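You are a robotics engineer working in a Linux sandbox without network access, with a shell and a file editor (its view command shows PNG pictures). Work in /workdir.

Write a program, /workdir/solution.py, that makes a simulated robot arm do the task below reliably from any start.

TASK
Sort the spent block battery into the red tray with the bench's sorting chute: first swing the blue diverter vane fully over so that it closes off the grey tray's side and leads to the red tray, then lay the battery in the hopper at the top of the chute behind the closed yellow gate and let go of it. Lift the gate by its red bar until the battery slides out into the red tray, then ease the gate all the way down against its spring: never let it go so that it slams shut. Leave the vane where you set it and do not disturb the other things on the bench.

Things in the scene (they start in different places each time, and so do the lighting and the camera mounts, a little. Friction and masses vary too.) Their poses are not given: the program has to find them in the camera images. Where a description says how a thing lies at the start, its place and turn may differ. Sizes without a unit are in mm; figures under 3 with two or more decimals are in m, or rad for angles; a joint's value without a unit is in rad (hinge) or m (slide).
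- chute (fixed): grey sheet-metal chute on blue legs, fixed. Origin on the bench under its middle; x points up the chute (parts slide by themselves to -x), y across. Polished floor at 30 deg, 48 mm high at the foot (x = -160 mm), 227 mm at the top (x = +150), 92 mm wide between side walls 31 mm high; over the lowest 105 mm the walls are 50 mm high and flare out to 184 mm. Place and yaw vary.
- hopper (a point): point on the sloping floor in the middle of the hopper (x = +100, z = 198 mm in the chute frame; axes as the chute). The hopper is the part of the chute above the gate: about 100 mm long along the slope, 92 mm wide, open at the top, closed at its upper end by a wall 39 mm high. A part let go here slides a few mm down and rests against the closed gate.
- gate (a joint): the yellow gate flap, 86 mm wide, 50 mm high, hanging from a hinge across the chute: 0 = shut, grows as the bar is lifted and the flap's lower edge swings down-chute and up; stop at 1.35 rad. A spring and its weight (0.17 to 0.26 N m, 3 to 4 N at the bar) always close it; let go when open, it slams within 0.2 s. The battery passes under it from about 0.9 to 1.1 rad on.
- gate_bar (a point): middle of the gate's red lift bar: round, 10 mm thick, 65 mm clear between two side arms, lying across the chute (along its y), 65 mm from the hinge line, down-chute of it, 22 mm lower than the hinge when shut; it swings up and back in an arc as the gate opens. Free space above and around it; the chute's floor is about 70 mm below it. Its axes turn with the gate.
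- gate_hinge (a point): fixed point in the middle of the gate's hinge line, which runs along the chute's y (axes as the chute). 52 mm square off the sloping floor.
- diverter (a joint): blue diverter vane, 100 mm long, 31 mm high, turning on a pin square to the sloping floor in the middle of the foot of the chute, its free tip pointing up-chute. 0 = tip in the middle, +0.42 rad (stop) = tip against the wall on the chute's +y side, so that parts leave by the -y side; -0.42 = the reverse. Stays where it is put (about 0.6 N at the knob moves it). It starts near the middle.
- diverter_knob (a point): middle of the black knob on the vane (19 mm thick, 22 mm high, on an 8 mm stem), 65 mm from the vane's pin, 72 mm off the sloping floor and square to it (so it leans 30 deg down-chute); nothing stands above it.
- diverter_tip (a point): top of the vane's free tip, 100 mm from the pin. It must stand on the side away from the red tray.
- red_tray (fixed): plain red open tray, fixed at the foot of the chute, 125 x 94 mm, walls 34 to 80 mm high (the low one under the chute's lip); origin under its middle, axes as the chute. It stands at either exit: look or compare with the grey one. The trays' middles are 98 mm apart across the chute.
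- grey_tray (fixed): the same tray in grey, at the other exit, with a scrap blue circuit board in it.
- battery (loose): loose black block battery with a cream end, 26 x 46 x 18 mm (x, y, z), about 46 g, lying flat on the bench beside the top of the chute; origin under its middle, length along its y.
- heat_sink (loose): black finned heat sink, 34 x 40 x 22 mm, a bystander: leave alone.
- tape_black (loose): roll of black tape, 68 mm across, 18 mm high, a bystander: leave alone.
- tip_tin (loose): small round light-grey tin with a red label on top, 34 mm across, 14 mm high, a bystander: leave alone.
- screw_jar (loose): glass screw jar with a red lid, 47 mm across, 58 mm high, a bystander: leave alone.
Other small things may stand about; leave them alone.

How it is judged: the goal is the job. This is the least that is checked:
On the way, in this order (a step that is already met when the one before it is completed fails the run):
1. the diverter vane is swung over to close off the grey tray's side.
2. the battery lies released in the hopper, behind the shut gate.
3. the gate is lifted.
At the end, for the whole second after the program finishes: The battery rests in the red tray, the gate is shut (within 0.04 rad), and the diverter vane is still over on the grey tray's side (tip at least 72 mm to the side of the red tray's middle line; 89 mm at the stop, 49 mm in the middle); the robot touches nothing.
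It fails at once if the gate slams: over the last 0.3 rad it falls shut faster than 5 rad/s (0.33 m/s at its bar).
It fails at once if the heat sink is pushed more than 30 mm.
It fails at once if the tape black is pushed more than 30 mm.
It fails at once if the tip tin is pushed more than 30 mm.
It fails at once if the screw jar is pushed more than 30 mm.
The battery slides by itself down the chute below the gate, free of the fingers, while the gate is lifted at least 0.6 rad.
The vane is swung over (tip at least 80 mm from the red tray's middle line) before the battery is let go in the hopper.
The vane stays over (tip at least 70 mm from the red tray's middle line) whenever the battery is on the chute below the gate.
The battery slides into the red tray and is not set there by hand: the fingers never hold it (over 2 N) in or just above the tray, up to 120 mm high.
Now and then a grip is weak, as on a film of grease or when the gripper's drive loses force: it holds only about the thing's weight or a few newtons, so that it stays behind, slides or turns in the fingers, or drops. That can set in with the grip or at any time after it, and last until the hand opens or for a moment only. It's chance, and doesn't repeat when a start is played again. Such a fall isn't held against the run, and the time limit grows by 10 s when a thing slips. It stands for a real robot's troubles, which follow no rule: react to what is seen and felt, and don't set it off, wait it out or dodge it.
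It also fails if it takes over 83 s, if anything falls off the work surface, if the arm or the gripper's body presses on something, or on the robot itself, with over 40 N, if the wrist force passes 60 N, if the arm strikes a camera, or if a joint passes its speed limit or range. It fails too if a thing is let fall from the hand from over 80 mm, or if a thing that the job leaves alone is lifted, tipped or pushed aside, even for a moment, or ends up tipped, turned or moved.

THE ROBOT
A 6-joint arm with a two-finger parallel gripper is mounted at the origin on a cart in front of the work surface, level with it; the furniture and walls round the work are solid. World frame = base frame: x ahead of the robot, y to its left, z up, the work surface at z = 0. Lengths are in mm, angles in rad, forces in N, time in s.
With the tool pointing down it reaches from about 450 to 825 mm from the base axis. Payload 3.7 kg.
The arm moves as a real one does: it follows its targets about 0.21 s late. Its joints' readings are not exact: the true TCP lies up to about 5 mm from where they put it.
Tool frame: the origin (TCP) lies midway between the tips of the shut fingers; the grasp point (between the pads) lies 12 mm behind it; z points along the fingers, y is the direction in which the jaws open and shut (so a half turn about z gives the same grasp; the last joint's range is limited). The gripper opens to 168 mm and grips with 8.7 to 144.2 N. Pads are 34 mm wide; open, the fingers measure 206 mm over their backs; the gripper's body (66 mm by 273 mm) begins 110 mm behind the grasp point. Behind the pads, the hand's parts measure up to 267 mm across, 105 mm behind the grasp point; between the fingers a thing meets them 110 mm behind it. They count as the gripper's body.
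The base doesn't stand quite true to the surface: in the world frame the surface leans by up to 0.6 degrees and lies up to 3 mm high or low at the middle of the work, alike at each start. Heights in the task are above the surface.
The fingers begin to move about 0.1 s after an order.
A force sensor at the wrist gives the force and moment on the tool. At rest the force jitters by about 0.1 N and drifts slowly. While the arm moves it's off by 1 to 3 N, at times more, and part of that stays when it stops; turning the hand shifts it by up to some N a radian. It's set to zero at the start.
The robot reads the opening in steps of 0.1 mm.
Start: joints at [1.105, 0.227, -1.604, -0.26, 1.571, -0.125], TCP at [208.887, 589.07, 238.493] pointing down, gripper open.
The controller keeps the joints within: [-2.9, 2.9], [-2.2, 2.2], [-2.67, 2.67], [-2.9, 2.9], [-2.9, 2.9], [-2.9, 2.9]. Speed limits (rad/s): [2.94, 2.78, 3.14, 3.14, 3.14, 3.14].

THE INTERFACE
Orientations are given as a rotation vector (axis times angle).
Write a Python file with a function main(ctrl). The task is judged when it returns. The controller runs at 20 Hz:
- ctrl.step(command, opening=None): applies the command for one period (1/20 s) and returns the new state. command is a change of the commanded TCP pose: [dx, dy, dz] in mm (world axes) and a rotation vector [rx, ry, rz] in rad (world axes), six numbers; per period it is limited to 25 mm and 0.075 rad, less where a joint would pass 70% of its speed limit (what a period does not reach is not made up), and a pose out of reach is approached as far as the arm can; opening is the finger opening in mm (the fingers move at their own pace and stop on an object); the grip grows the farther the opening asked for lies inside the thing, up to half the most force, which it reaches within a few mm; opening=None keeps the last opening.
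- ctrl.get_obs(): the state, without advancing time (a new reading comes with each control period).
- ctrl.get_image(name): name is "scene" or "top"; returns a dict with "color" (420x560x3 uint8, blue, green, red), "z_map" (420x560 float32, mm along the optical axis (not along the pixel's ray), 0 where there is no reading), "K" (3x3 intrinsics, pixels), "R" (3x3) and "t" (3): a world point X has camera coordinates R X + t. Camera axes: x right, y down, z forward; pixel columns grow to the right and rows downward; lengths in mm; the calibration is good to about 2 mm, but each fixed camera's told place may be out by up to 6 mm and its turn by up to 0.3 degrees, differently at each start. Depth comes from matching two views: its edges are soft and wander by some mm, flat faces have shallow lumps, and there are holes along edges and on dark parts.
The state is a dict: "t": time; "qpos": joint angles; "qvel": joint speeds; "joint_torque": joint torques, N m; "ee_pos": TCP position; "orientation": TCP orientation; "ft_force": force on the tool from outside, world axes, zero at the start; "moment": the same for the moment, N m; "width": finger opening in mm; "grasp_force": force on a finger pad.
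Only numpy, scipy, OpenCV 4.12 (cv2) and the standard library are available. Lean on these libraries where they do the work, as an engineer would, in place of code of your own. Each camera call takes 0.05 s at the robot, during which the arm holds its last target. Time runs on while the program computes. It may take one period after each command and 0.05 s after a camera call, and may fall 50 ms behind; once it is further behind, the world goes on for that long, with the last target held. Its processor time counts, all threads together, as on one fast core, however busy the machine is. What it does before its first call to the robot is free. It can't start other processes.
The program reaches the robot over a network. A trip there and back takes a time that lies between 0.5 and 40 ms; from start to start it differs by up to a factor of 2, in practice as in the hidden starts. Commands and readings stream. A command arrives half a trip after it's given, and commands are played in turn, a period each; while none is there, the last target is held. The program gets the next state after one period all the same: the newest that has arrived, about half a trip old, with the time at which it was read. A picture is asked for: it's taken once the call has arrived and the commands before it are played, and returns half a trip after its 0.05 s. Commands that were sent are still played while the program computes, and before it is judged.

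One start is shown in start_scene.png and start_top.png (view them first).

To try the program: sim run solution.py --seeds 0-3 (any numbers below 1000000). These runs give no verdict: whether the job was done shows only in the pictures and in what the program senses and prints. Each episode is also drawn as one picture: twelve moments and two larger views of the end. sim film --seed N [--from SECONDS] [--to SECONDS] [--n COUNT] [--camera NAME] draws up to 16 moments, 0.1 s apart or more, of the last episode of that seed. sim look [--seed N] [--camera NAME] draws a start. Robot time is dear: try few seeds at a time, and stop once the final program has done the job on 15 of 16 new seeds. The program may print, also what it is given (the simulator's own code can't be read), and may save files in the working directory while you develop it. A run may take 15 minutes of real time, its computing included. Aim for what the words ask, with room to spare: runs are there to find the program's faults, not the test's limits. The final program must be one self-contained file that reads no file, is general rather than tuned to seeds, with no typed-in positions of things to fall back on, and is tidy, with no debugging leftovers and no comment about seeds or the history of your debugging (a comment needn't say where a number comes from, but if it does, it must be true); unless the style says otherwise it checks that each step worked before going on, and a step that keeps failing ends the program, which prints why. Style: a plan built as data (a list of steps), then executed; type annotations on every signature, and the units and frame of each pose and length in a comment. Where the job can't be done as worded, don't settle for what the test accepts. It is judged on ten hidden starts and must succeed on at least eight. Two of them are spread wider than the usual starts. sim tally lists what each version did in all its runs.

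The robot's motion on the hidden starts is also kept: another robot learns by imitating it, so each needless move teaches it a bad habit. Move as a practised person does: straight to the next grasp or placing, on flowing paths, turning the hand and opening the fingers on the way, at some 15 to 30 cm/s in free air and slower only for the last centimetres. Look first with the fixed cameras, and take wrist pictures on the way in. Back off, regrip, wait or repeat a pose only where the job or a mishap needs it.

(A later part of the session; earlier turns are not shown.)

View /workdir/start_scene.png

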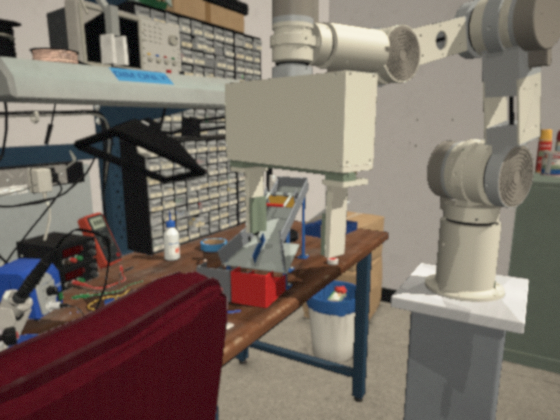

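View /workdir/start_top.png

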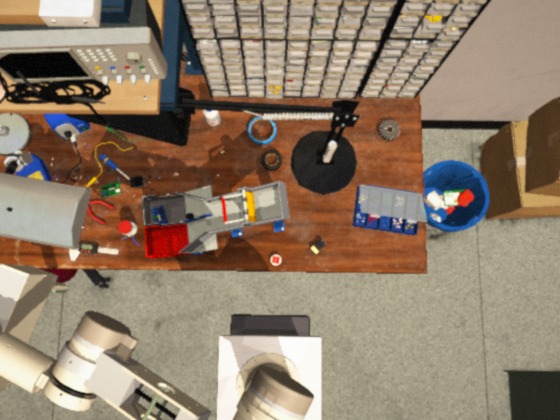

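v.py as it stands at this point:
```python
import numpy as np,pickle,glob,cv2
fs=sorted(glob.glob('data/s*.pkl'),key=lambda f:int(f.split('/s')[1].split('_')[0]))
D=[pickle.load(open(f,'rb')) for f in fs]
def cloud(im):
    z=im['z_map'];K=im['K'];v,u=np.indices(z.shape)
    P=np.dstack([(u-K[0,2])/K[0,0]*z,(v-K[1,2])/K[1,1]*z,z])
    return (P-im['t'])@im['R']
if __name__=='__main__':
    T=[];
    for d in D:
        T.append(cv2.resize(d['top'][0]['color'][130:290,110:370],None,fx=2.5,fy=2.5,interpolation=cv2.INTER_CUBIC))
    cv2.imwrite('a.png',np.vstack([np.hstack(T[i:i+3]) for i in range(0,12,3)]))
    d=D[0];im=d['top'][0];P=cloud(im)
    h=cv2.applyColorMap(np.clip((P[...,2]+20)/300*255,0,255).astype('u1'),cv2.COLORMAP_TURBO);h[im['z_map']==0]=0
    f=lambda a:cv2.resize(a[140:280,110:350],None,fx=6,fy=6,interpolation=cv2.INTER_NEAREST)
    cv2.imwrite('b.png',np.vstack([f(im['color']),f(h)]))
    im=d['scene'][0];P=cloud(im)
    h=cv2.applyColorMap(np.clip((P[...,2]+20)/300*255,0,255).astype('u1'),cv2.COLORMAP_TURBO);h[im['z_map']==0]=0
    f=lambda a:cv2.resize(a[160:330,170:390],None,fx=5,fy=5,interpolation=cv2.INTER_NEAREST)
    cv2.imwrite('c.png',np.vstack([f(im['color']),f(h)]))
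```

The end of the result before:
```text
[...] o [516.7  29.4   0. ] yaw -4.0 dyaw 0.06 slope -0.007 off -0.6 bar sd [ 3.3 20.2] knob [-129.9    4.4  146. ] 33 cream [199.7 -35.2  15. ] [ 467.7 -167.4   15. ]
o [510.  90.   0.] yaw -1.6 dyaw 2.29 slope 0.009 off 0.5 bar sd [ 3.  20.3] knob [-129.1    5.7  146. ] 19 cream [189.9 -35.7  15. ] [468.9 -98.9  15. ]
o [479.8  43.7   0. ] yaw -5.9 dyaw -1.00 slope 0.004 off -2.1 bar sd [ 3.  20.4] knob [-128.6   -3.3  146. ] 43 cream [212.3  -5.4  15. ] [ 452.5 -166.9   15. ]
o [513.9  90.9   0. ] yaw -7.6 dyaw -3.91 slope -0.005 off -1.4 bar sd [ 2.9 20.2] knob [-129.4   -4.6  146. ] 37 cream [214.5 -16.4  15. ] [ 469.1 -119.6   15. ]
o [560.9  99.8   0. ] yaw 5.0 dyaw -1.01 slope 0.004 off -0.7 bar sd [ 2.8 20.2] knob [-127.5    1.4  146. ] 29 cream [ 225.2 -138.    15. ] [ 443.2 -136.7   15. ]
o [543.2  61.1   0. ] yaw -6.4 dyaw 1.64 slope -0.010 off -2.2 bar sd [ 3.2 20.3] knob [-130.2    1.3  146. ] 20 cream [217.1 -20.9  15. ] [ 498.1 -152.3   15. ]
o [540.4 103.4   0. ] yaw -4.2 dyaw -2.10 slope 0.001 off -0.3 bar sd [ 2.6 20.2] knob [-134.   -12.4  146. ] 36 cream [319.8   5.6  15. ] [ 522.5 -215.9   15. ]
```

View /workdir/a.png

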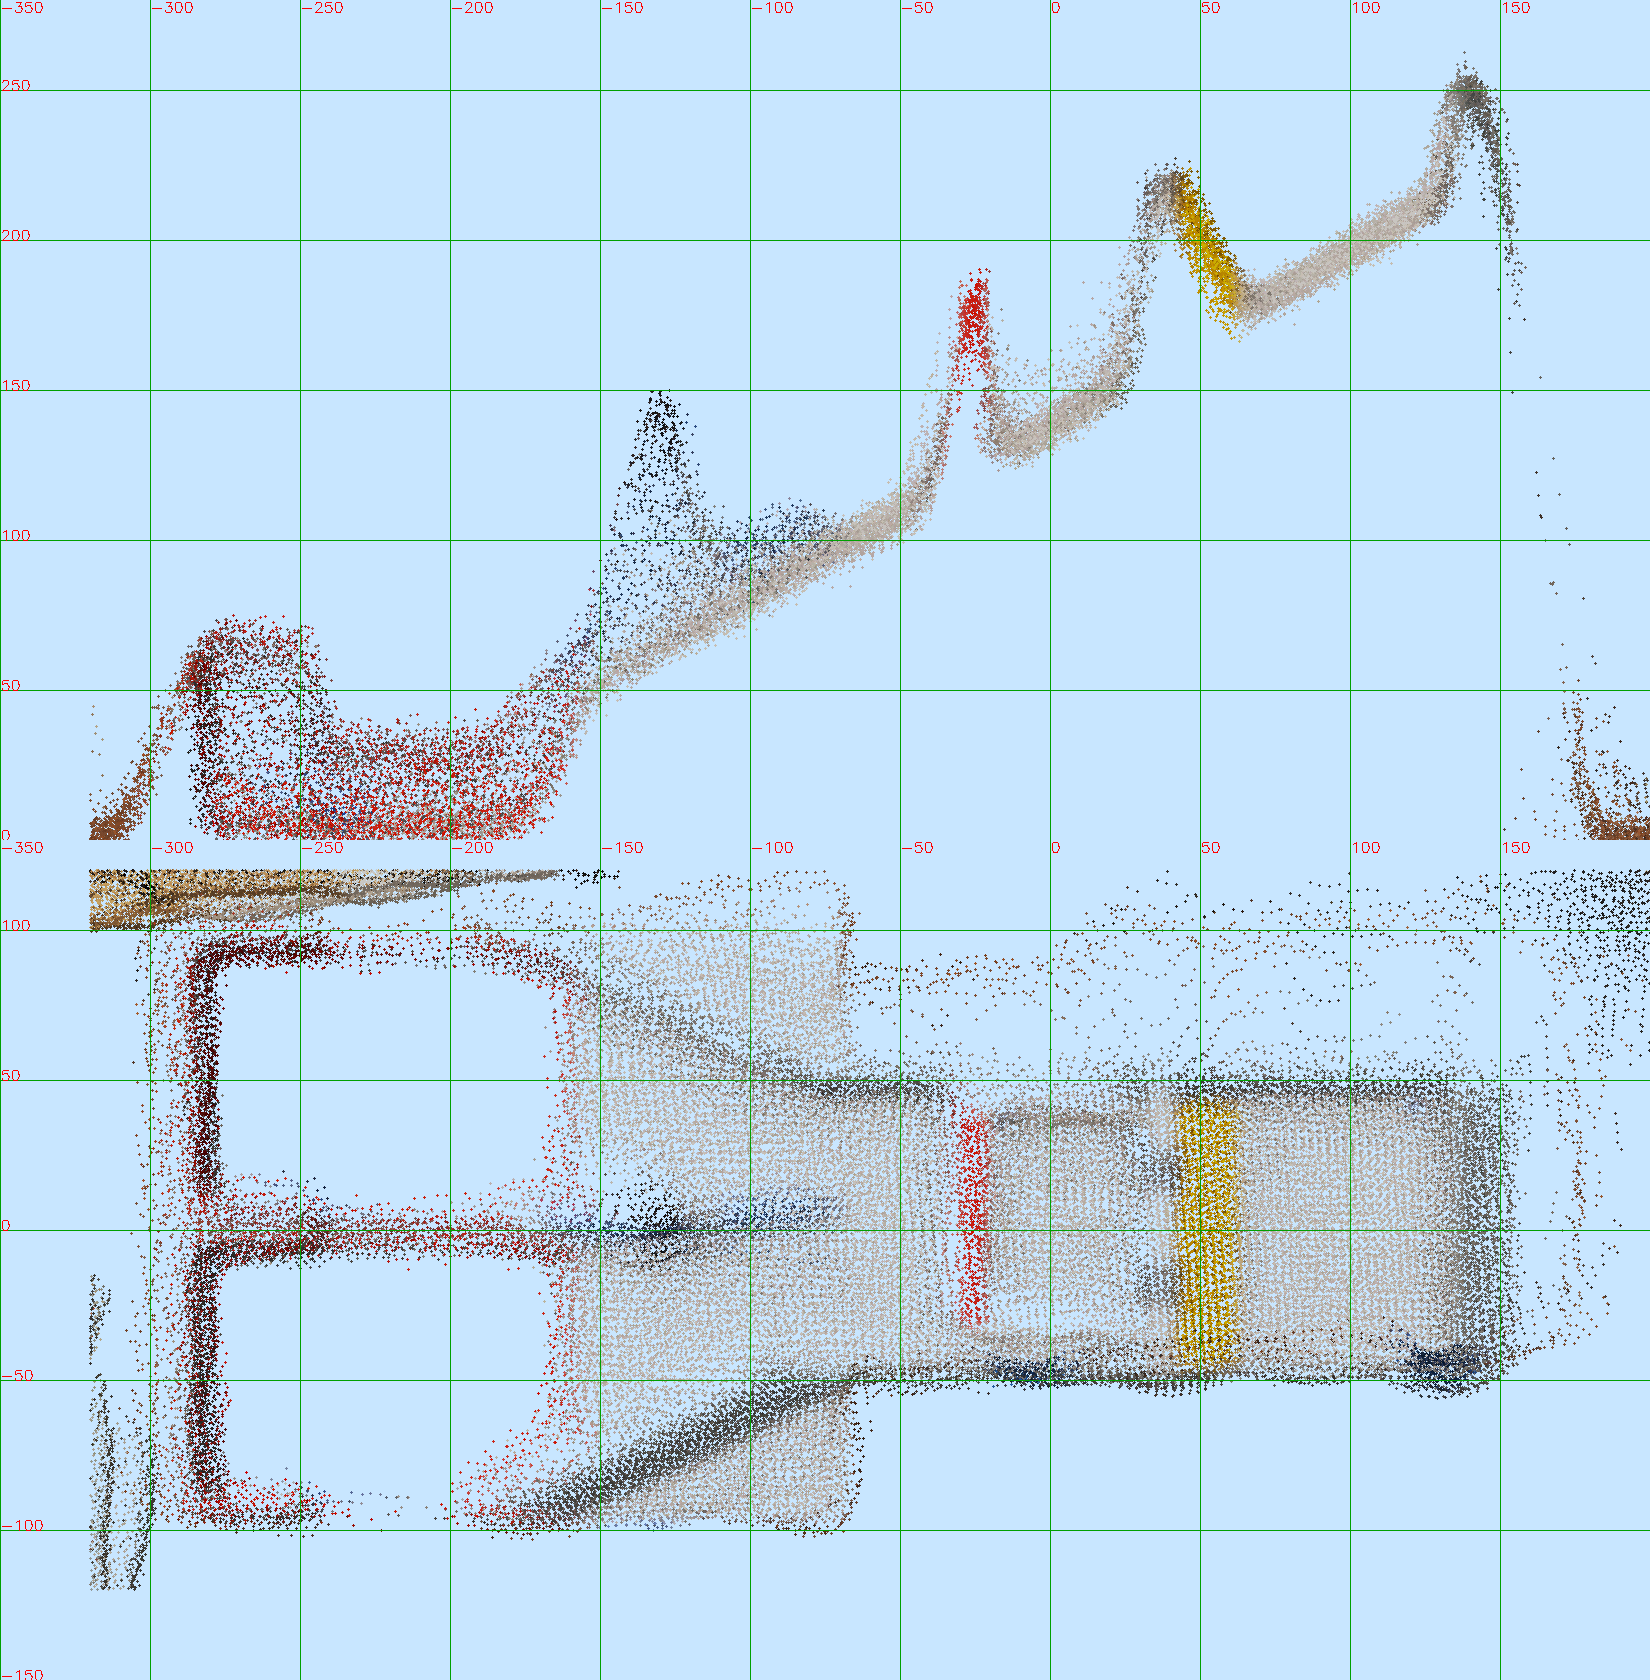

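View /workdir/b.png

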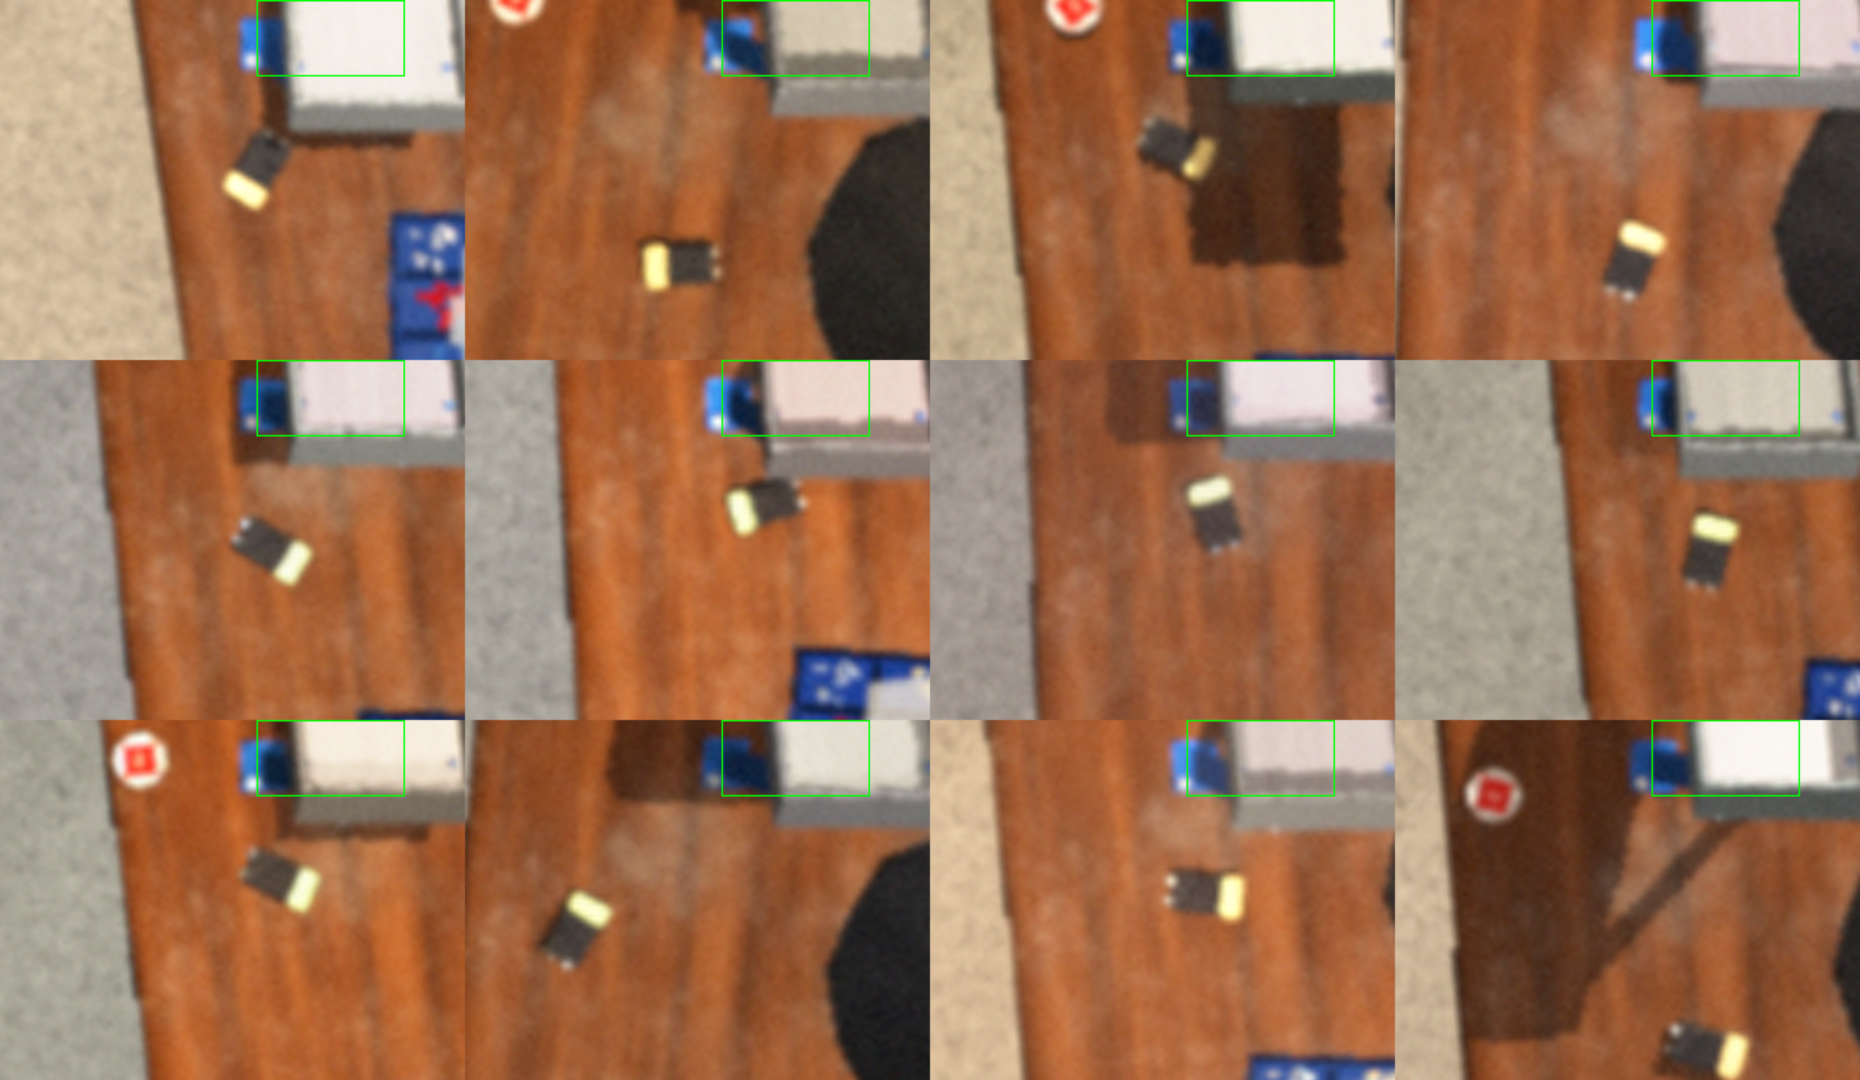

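```bash
cd /workdir; mkdir -p exp; cat > e1.py <<'E'
import numpy as np, pickle
from scipy.spatial.transform import Rotation as Rot
R0=Rot.from_matrix([[0,1,0],[1,0,0],[0,0,-1]])
def rot(a): return Rot.from_euler('ZYX',[a[0],-a[1],a[2]])*R0
def main(ctrl):
    o=ctrl.get_obs();log=[];ims=[]
    e=(Rot.from_rotvec(o['orientation'])*R0.inv()).as_euler('ZYX');cur=np.r_[o['ee_pos'],e[0],-e[1],e[2],168]
    def go(W,v=250):
        nonlocal cur
        P=np.vstack([cur]+[np.r_[w[:3],np.radians(w[3:6]),w[6]] for w in W]);d=np.diff(P,axis=0)
        T=np.r_[0,np.cumsum(np.maximum(np.maximum(np.linalg.norm(d[:,:3],axis=1)/v,np.linalg.norm(d[:,3:6],axis=1)/.9),.05))]
        t=np.arange(-8,T[-1]*20+10)/20;S=np.stack([np.convolve(np.interp(t,T,P[:,i]),np.ones(9)/9,'valid') for i in range(7)],1)
        for s in list(S)+[P[-1]]*12:
            o=ctrl.step(np.r_[s[:3]-cur[:3],(rot(s[3:6])*rot(cur[3:6]).inv()).as_rotvec()],float(s[6]));cur=s;log.append((s,o))
        ims.append((o,ctrl.get_image('top'),ctrl.get_image('scene')))
        print(np.round(cur,2),o['ee_pos'].round(1),o['qpos'].round(2),o['ft_force'].round(1),o['width'])
    ims.append((o,ctrl.get_image('top'),ctrl.get_image('scene')))
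    go([[270,380,240,-55,0,0,80],[440,230,240,-90,5,0,0],[500,150,230,-90,15,0,0]])
    go([[500,50,320,-90,30,0,40]])
    go([[450,-180,330,-90,0,0,60]])
    go([[400,-230,330,-90,0,-35,60]])
    go([[400,-230,330,-90,0,35,20]])
    go([[420,-260,330,-10,0,0,60]])
    go([[420,-290,60,-10,0,0,60]])
    pickle.dump((log,ims),open('/workdir/exp/e1.pkl','wb'))
E
sim run e1.py --seeds 1
```

```text
seed 1: stopped at 2.09 s: the arm or the gripper's body pressed on something with over 40 N (gripper body/arm wrist3 on bench_lamp_c0) (2.09 s)
  peaks (forces smoothed over 0.04 s; joint_speed as a share of its limit): {'wrist_N': 58.5, 'joint_speed': 0.21}
seed 1 drawn, picture: /workdir/pics/film_13_1.png
1 run
```

View /workdir/pics/film_13_1.png

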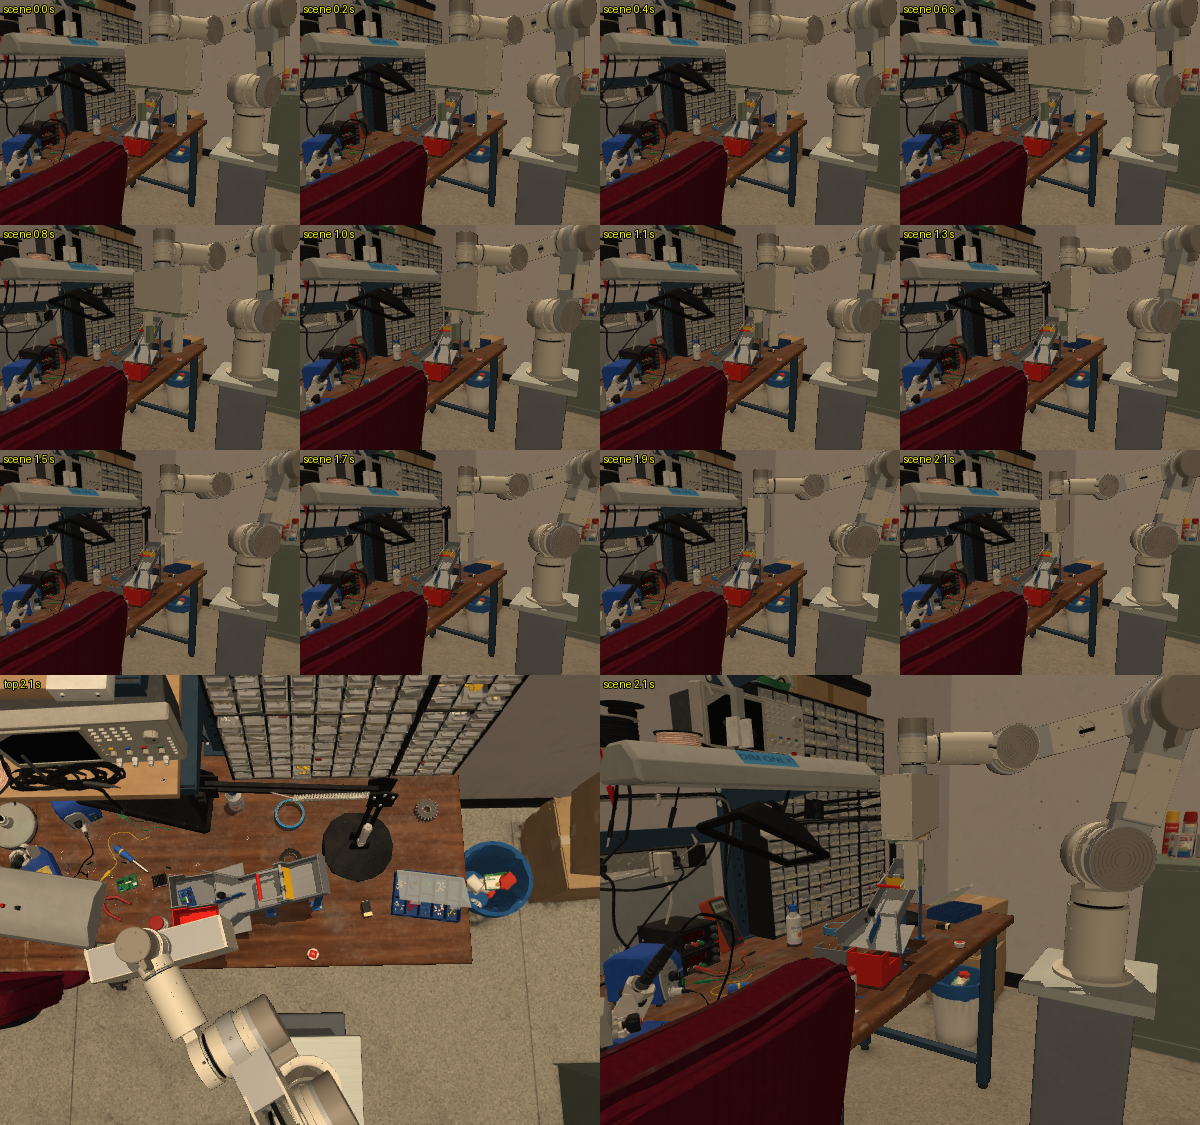

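```bash
cd /workdir; sed -i 's/go(\[\[270,380,240.*/go([[250,400,200,-35,0,0,80],[360,260,190,-60,0,0,0],[440,200,190,-90,10,0,0],[480,200,190,-90,15,0,0]])\n    go([[460,150,230,-90,15,0,0]])/; s/go(\[\[500,50,320/go([[470,30,310/; s/\[420,-290,60,/[400,-290,60,/' e1.py; sim run e1.py --seeds 1
```

```text
seed 1: ran (20.49 s)
  peaks (forces smoothed over 0.04 s; joint_speed as a share of its limit): {'wrist_N': 2.03, 'joint_speed': 0.37}
  printed:
    [ 4.80e+02  2.00e+02  1.90e+02 -1.57e+00  2.60e-01  0.00e+00  0.00e+00] [480.  200.2 190.9] [ 0.39  0.06 -1.91 -0.3   1.33  0.4 ] [-0.8  0.4 -0. ] 0.438
    [ 4.60e+02  1.50e+02  2.30e+02 -1.57e+00  2.60e-01  0.00e+00  0.00e+00] [460.  150.4 230.2] [ 0.31 -0.1  -1.95 -0.2   1.32  0.32] [-0.8  0.2  0.3] 0.438
    [470.    30.   310.    -1.57   0.52   0.    40.  ] [470.   30.4 310.4] [ 0.22 -0.16 -1.82  0.04  1.06  0.26] [-1.   0.6  0.3] 40.004
    [ 450.   -180.    330.     -1.57    0.      0.     60.  ] [ 450.3 -179.1  330.7] [-0.54 -0.24 -1.78  0.03  1.57 -0.54] [-1.  -0.  -0.1] 60.006
    [ 400.   -230.    330.     -1.57    0.     -0.61   60.  ] [ 400.  -229.7  331. ] [-0.5   0.32 -1.    0.8   1.29 -0.42] [-0.5  0.1  0.3] 60.006
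    [ 400.   -230.    330.     -1.57    0.      0.61   20.  ] [ 400.3 -229.6  330.5] [-1.05 -0.77 -2.46 -0.45  2.09 -0.96] [-1.1  0.  -0.4] 20.002
    [ 4.2e+02 -2.6e+02  3.3e+02 -1.7e-01  0.0e+00  0.0e+00  6.0e+01] [ 420.  -260.   330.5] [-0.71 -0.2  -1.75  0.02  1.57 -2.11] [ 0.1  0.1 -0. ] 60.006
    [ 4.0e+02 -2.9e+02  6.0e+01 -1.7e-01  0.0e+00  0.0e+00  6.0e+01] [ 400.3 -290.    61.1] [-0.79  0.2  -2.31 -0.94  1.57 -2.18] [0.1 0.  0.1] 60.006
seed 1 drawn, picture: /workdir/pics/film_14_1.png
1 run
```

```bash
cd /workdir; cat > m5.py <<'E'
import numpy as np,pickle,cv2
from scipy.spatial.transform import Rotation as Rot
from scipy.optimize import least_squares
np.set_printoptions(precision=2,suppress=True,linewidth=170)
log,ims=pickle.load(open('exp/e1.pkl','rb'))
Q=np.array([o['qpos'] for s,o in log]);X=np.array([o['ee_pos'] for s,o in log]);O=Rot.from_rotvec([o['orientation'] for s,o in log])
def fk(p,q):
    h,a2,a3,a3z,a4,d4,L,a1,d5=p
    R=Rot.from_euler('z',q[:,:1]);P=R.apply([a1,0,h])
    R=R*Rot.from_euler('y',q[:,1:2]);P=P+R.apply([0,0,a2])
    R=R*Rot.from_euler('y',-q[:,2:3]);P=P+R.apply([a3z,0,a3])
    R=R*Rot.from_euler('y',q[:,3:4]);P=P+R.apply([d5,d4,a4])
    return P+O.apply([0,0,L])
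r=least_squares(lambda p:(fk(p,Q)-X).ravel(),[300,400,300,0,200,70,320,0,0]);print(r.x,r.fun.std())
S=np.array([s for s,o in log]);
for i in range(0,60,2):print(round(log[i][1]['t'],3),S[i,:3],X[i],S[i,6].round(1),log[i][1]['width'],log[i][1]['ft_force'])
cv2.imwrite('a.png',np.vstack([np.hstack([ims[i][k]['color'] for i in ii]) for ii in((1,2,3),(4,6,8)) for k in(1,2)]))
E
python3 m5.py
```

View /workdir/a.png

```text
[309.58 334.6  325.74   0.   230.16  78.   313.39  -0.     0.  ] 2.046583246790989e-13
0.2 [208.79 588.88 237.97] [208.8  588.89 237.98] 168.0 168.046 [-0.05 -0.05 -0.1 ]
0.3 [209.67 584.89 237.17] [208.8  588.89 237.99] 166.1 168.046 [-0.08 -0.07 -0.  ]
0.4 [211.7  575.57 235.3 ] [208.86 588.58 238.01] 161.8 167.024 [-0.05  0.9   0.63]
0.5 [214.89 560.92 232.35] [209.46 584.73 236.74] 155.0 163.958 [-0.35  1.97  0.56]
0.6 [219.25 540.95 228.34] [211.28 575.92 234.78] 145.7 158.556 [-0.32  1.49  0.04]
0.7 [224.48 516.98 223.52] [214.41 562.55 232.46] 134.5 151.10999999999999 [ 0.03  1.3  -0.75]
0.8 [229.71 493.01 218.7 ] [218.59 544.19 229.04] 123.3 141.182 [-0.51  0.39  0.2 ]
0.9 [234.94 469.05 213.88] [223.6  522.4  225.19] 112.2 130.232 [-0.2   0.78 -0.04]
1.0 [240.3  445.14 209.11] [228.95 499.25 221.14] 101.0 118.99 [-0.03 -0.28  1.12]
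1.1 [247.5  422.01 204.95] [234.28 475.56 216.65] 89.8 107.894 [-1.44  0.15 -0.12]
1.2 [256.96 399.84 201.55] [239.98 451.89 212.14] 78.6 96.652 [-0.4  -0.06 -0.74]
1.3 [268.69 378.64 198.91] [247.05 428.85 208.12] 67.4 85.556 [-1.13 -0.15  1.31]
1.4 [282.68 358.41 197.03] [256.1  406.65 204.69] 56.2 74.31400000000001 [ 0.13  0.35 -0.68]
1.5 [298.1  338.78 195.63] [267.31 385.36 201.91] 45.0 63.217999999999996 [-0.85 -0.28 -0.45]
1.6 [313.52 319.15 194.23] [280.62 364.97 199.77] 33.8 51.976 [-1.43  1.71 -1.45]
1.7 [328.94 299.53 192.82] [295.24 345.05 197.92] 22.6 40.734 [-1.42 -0.68 -0.62]
1.8 [343.98 281.51 191.65] [310.35 325.31 196.22] 13.2 29.492 [-1.28  0.88  1.26]
1.9 [358.48 265.68 190.79] [325.56 306.03 194.8 ] 6.3 18.688 [-0.08  0.21  1.08]
2.0 [372.46 252.04 190.24] [340.73 287.71 193.8 ] 1.9 10.074 [-0.27 -0.38 -0.8 ]
2.1 [385.91 240.58 190.  ] [354.99 271.06 192.79] 0.0 4.087999999999999 [-0.5  -0.58 -0.37]
2.2 [398.96 230.78 190.  ] [368.55 256.52 191.75] 0.0 0.876 [ 0.34  0.18 -1.36]
2.3 [412. 221. 190.] [381.97 244.36 191.41] 0.0 0.438 [ 0.27 -0.27 -0.07]
2.4 [426.65 212.53 190.  ] [395.37 234.03 191.54] 0.0 0.438 [-0.46 -0.99  1.39]
2.5 [443.25 206.23 190.  ] [408.6  224.28 191.53] 0.0 0.438 [-0.58  0.32  0.14]
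2.6 [457.64 202.11 190.  ] [423.29 215.71 191.93] 0.0 0.438 [-1.71  0.31  0.86]
2.7 [469.12 200.16 190.  ] [438.61 209.01 191.84] 0.0 0.438 [-0.51 -1.19  1.17]
2.8 [477.24 200.   190.  ] [452.58 204.31 191.12] 0.0 0.438 [-0.59 -0.45  1.16]
2.9 [480. 200. 190.] [464.36 201.55 190.51] 0.0 0.438 [-0.52  0.49  0.14]
3.0 [480. 200. 190.] [472.79 200.11 189.92] 0.0 0.438 [-0.36  0.04 -0.12]
3.1 [480. 200. 190.] [476.9  199.82 189.74] 0.0 0.438 [-0.44  0.31 -0.33]
```

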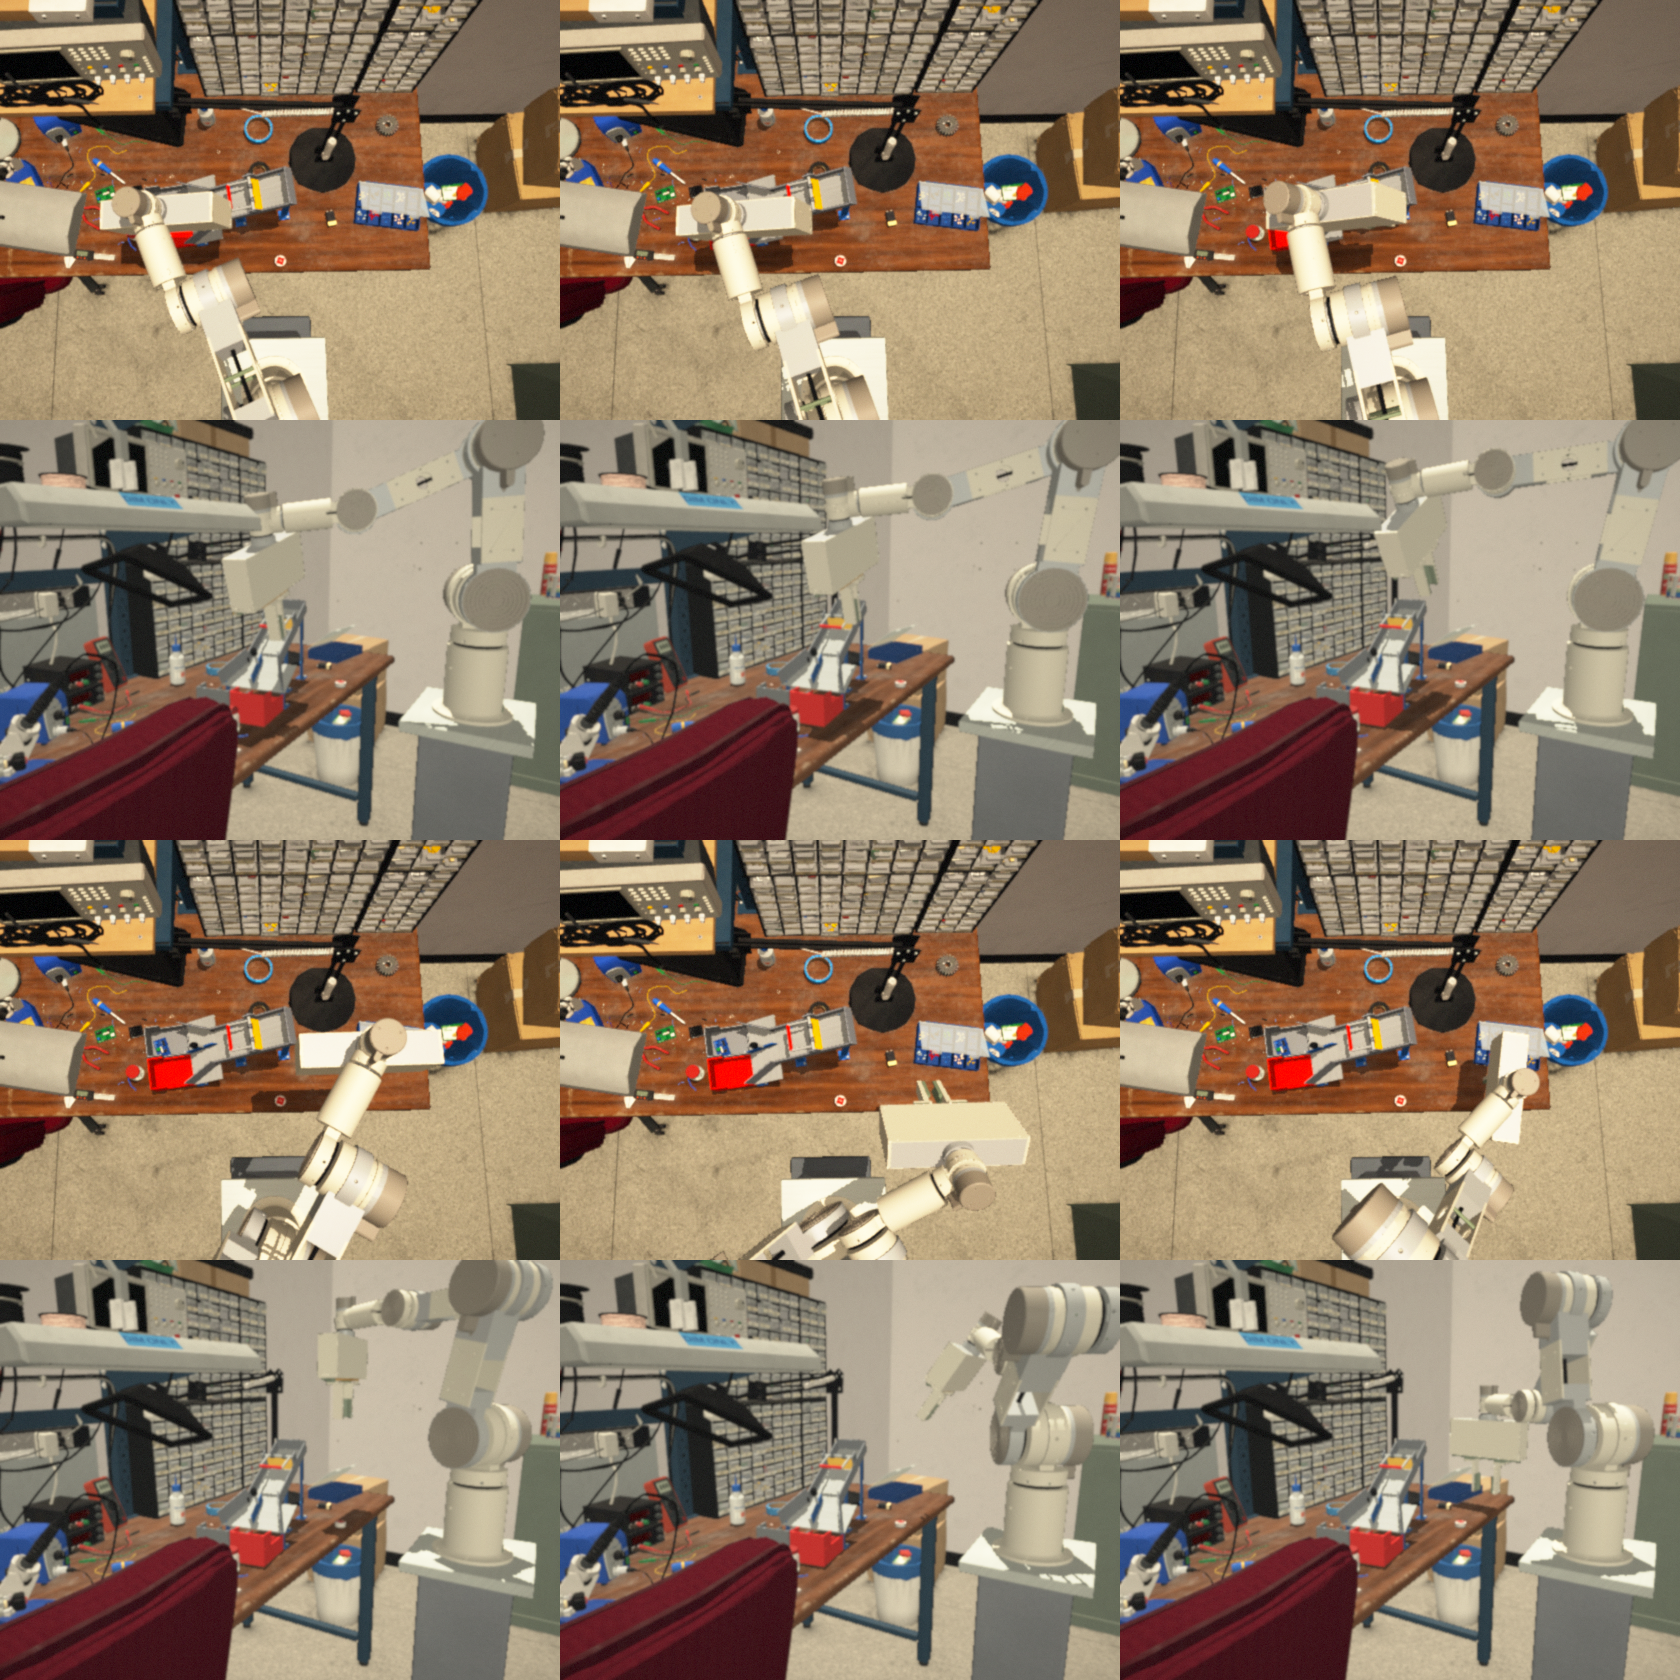

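```bash
cd /workdir; cat > m6.py <<'E'
from v import *
from scipy.spatial.transform import Rotation as Rot
log,ims=pickle.load(open('exp/e1.pkl','rb'))
def view(P,C,ax,lo,hi,s=3):
    img=np.zeros(((hi[1]-lo[1])*s,(hi[0]-lo[0])*s,3),'u1')+np.uint8([255,230,200])
    for p,c in zip(P,C):cv2.circle(img,(int((p[ax[0]]-lo[0])*s),int((hi[1]-p[ax[1]])*s)),1,(c*.6).tolist(),-1)
    for a in range(lo[0],hi[0],20):x=(a-lo[0])*s;cv2.line(img,(x,0),(x,2000),(0,160,0));cv2.putText(img,str(a),(x,12),0,.4,(0,0,255))
    for a in range(lo[1],hi[1],20):x=(hi[1]-a)*s;cv2.line(img,(0,x),(2000,x),(0,160,0));cv2.putText(img,str(a),(0,x),0,.4,(0,0,255))
    return img
P=[];C=[]
for o,t,s in ims[1:]:
    m=t['z_map']>0;L=Rot.from_rotvec(o['orientation']).inv().apply(cloud(t)[m]-o['ee_pos']);k=(abs(L[:,0])<80)&(abs(L[:,1])<160)&(L[:,2]>-400)&(L[:,2]<10);P.append(L[k]*[1,1,-1]);C.append(t['color'][m][k])
P=np.vstack(P);C=np.vstack(C)
cv2.imwrite('a.png',np.hstack([view(P,C,(1,2),(-160,-20),(160,400)),view(P,C,(0,2),(-80,-20),(80,400))]))
a=np.mean([i['color'] for i in D[0]['scene']],0).astype('u1')[160:275,215:355]
b=ims[4][2]['color'][90:205,290:430];c=ims[6][1]['color'][220:335,310:450];d=ims[8][2]['color'][140:255,300:440]
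cv2.imwrite('b.png',cv2.resize(np.vstack([np.hstack([a,b]),np.hstack([c,d])]),None,fx=6,fy=6,interpolation=cv2.INTER_CUBIC))
E
python3 m6.py
```

View /workdir/a.png

View /workdir/b.png

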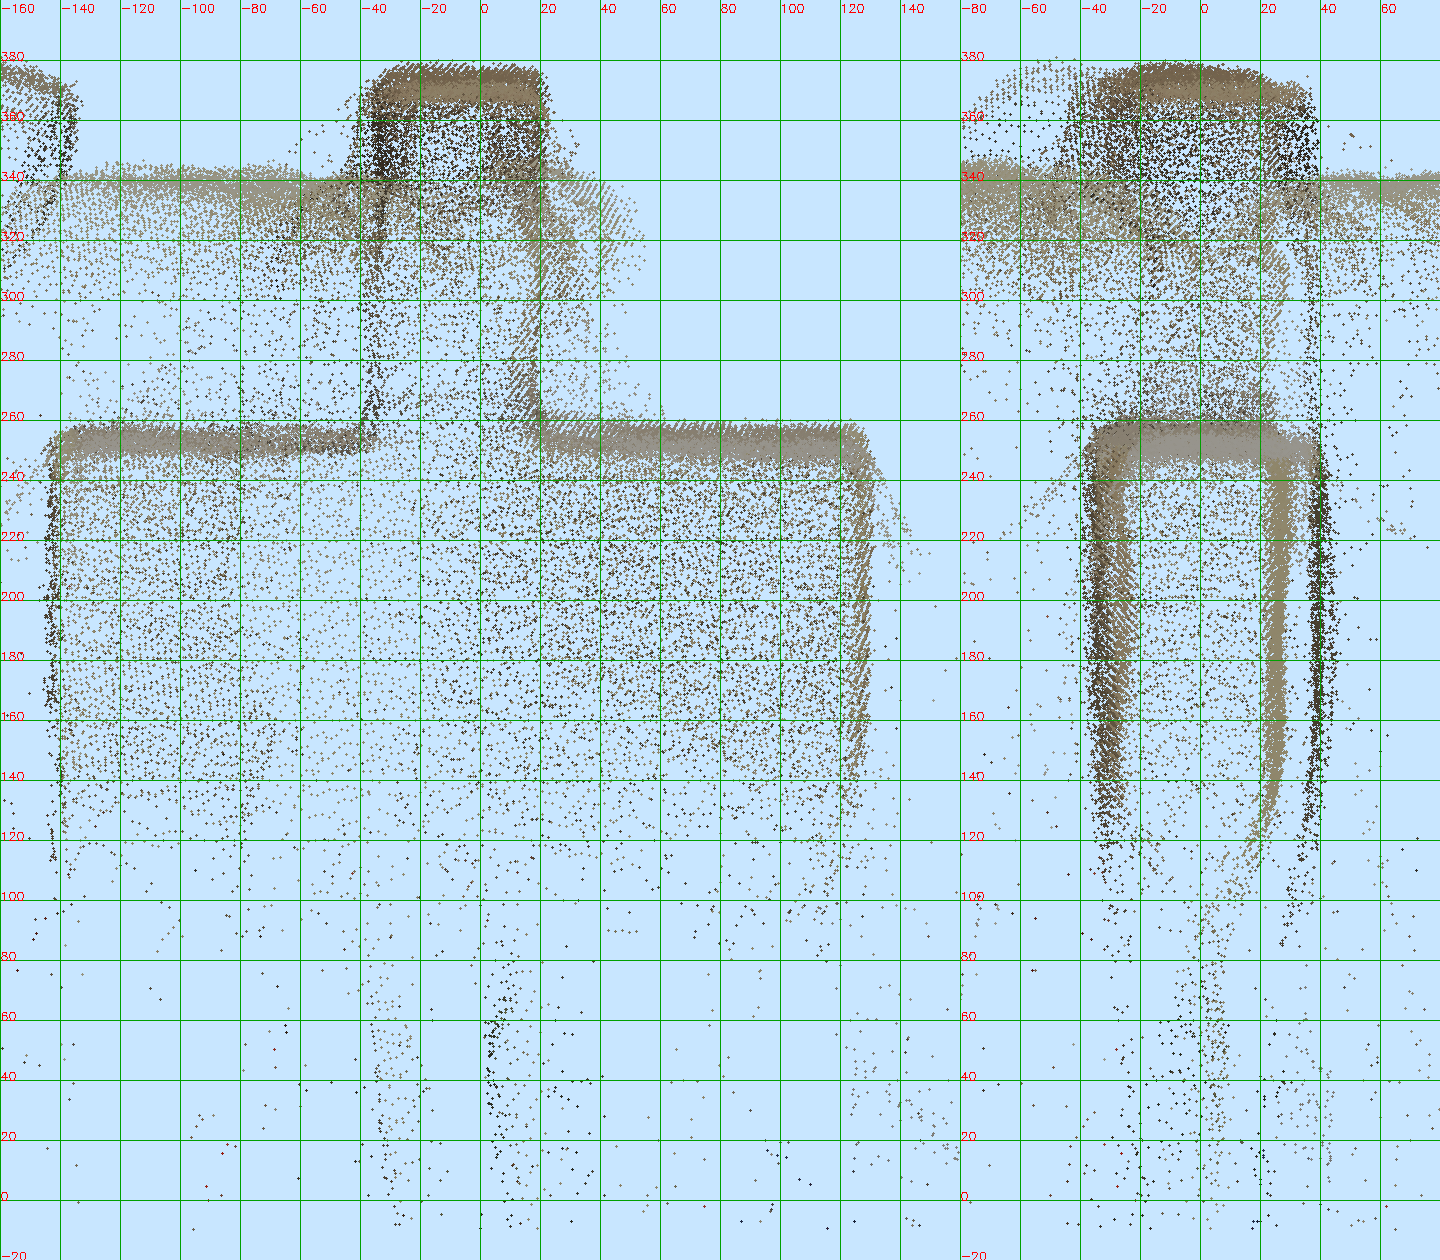

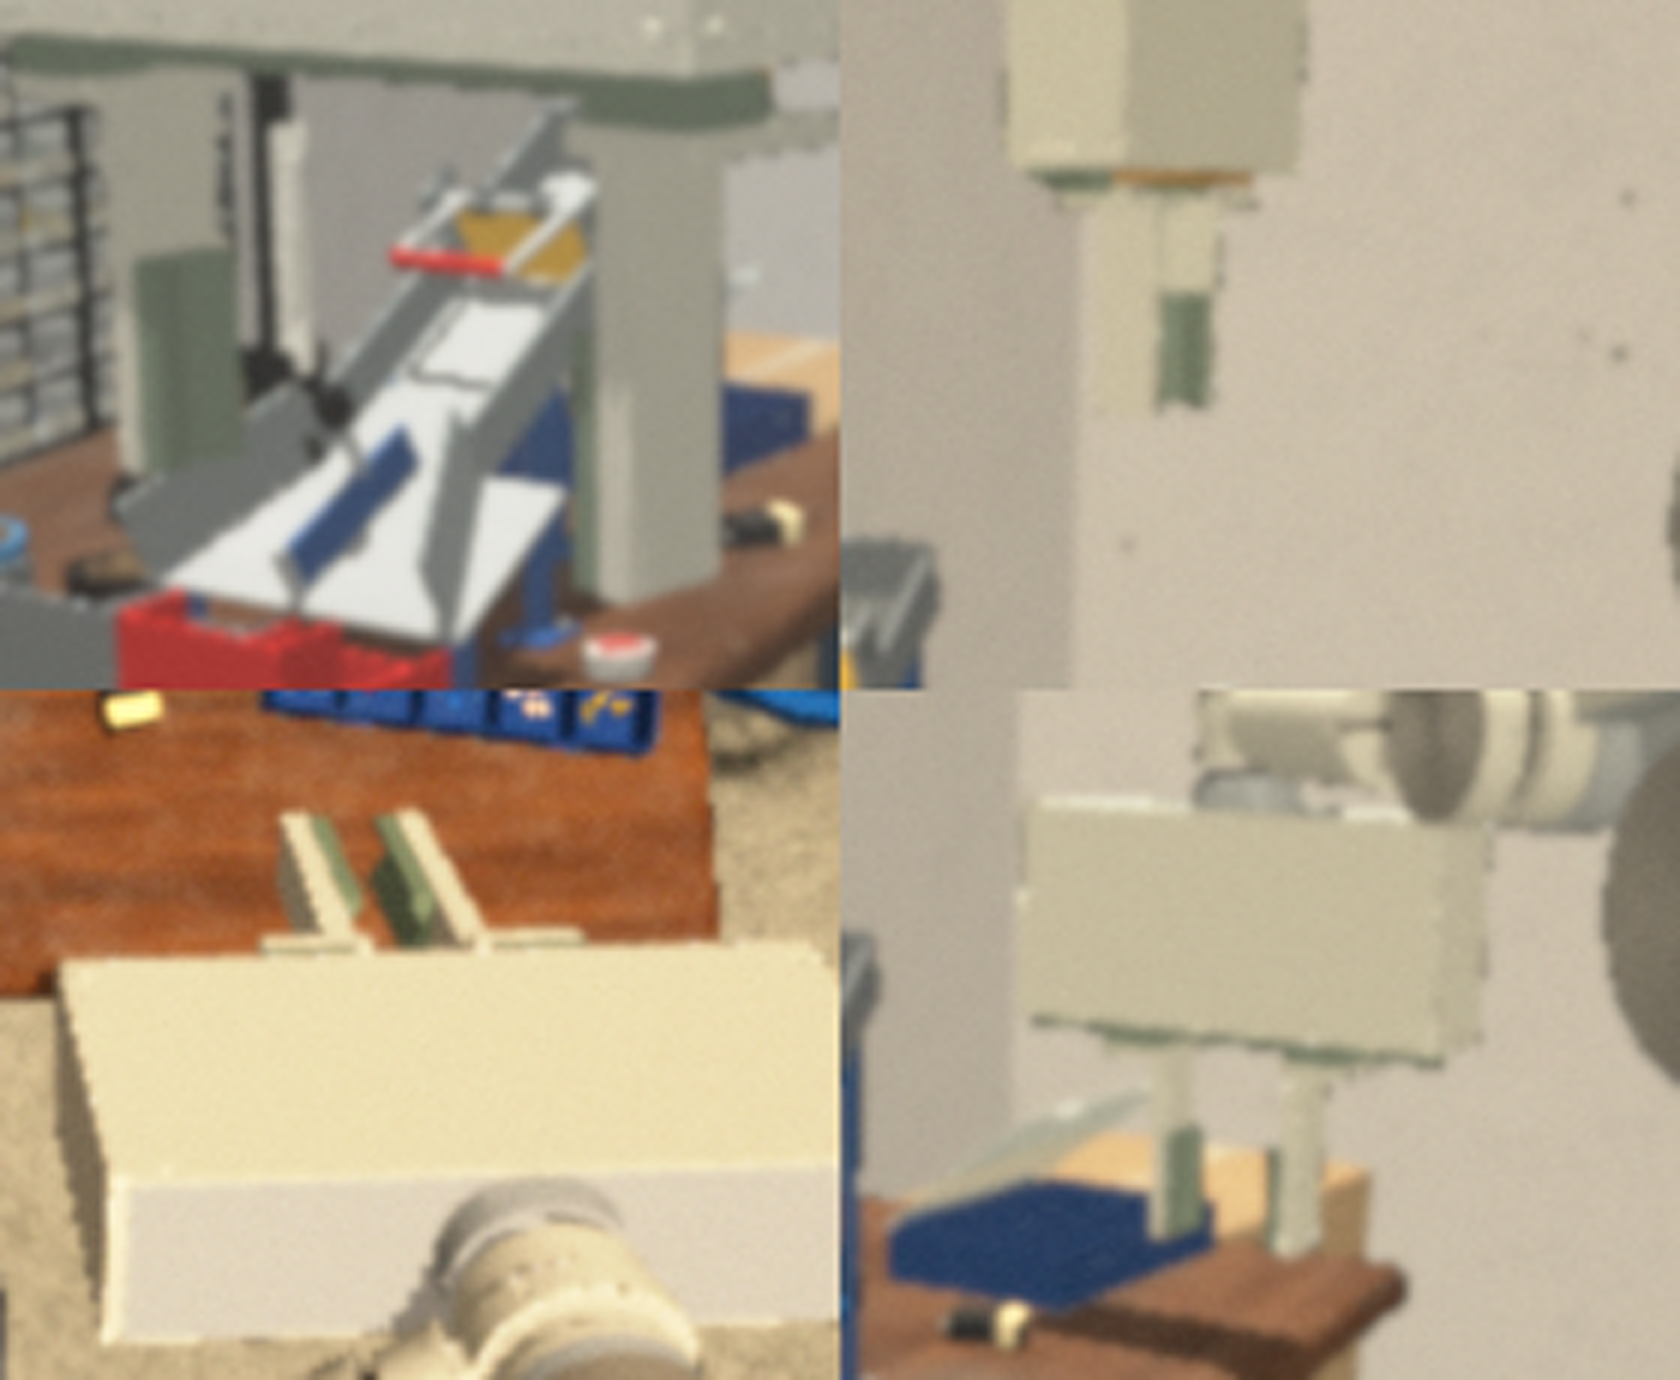

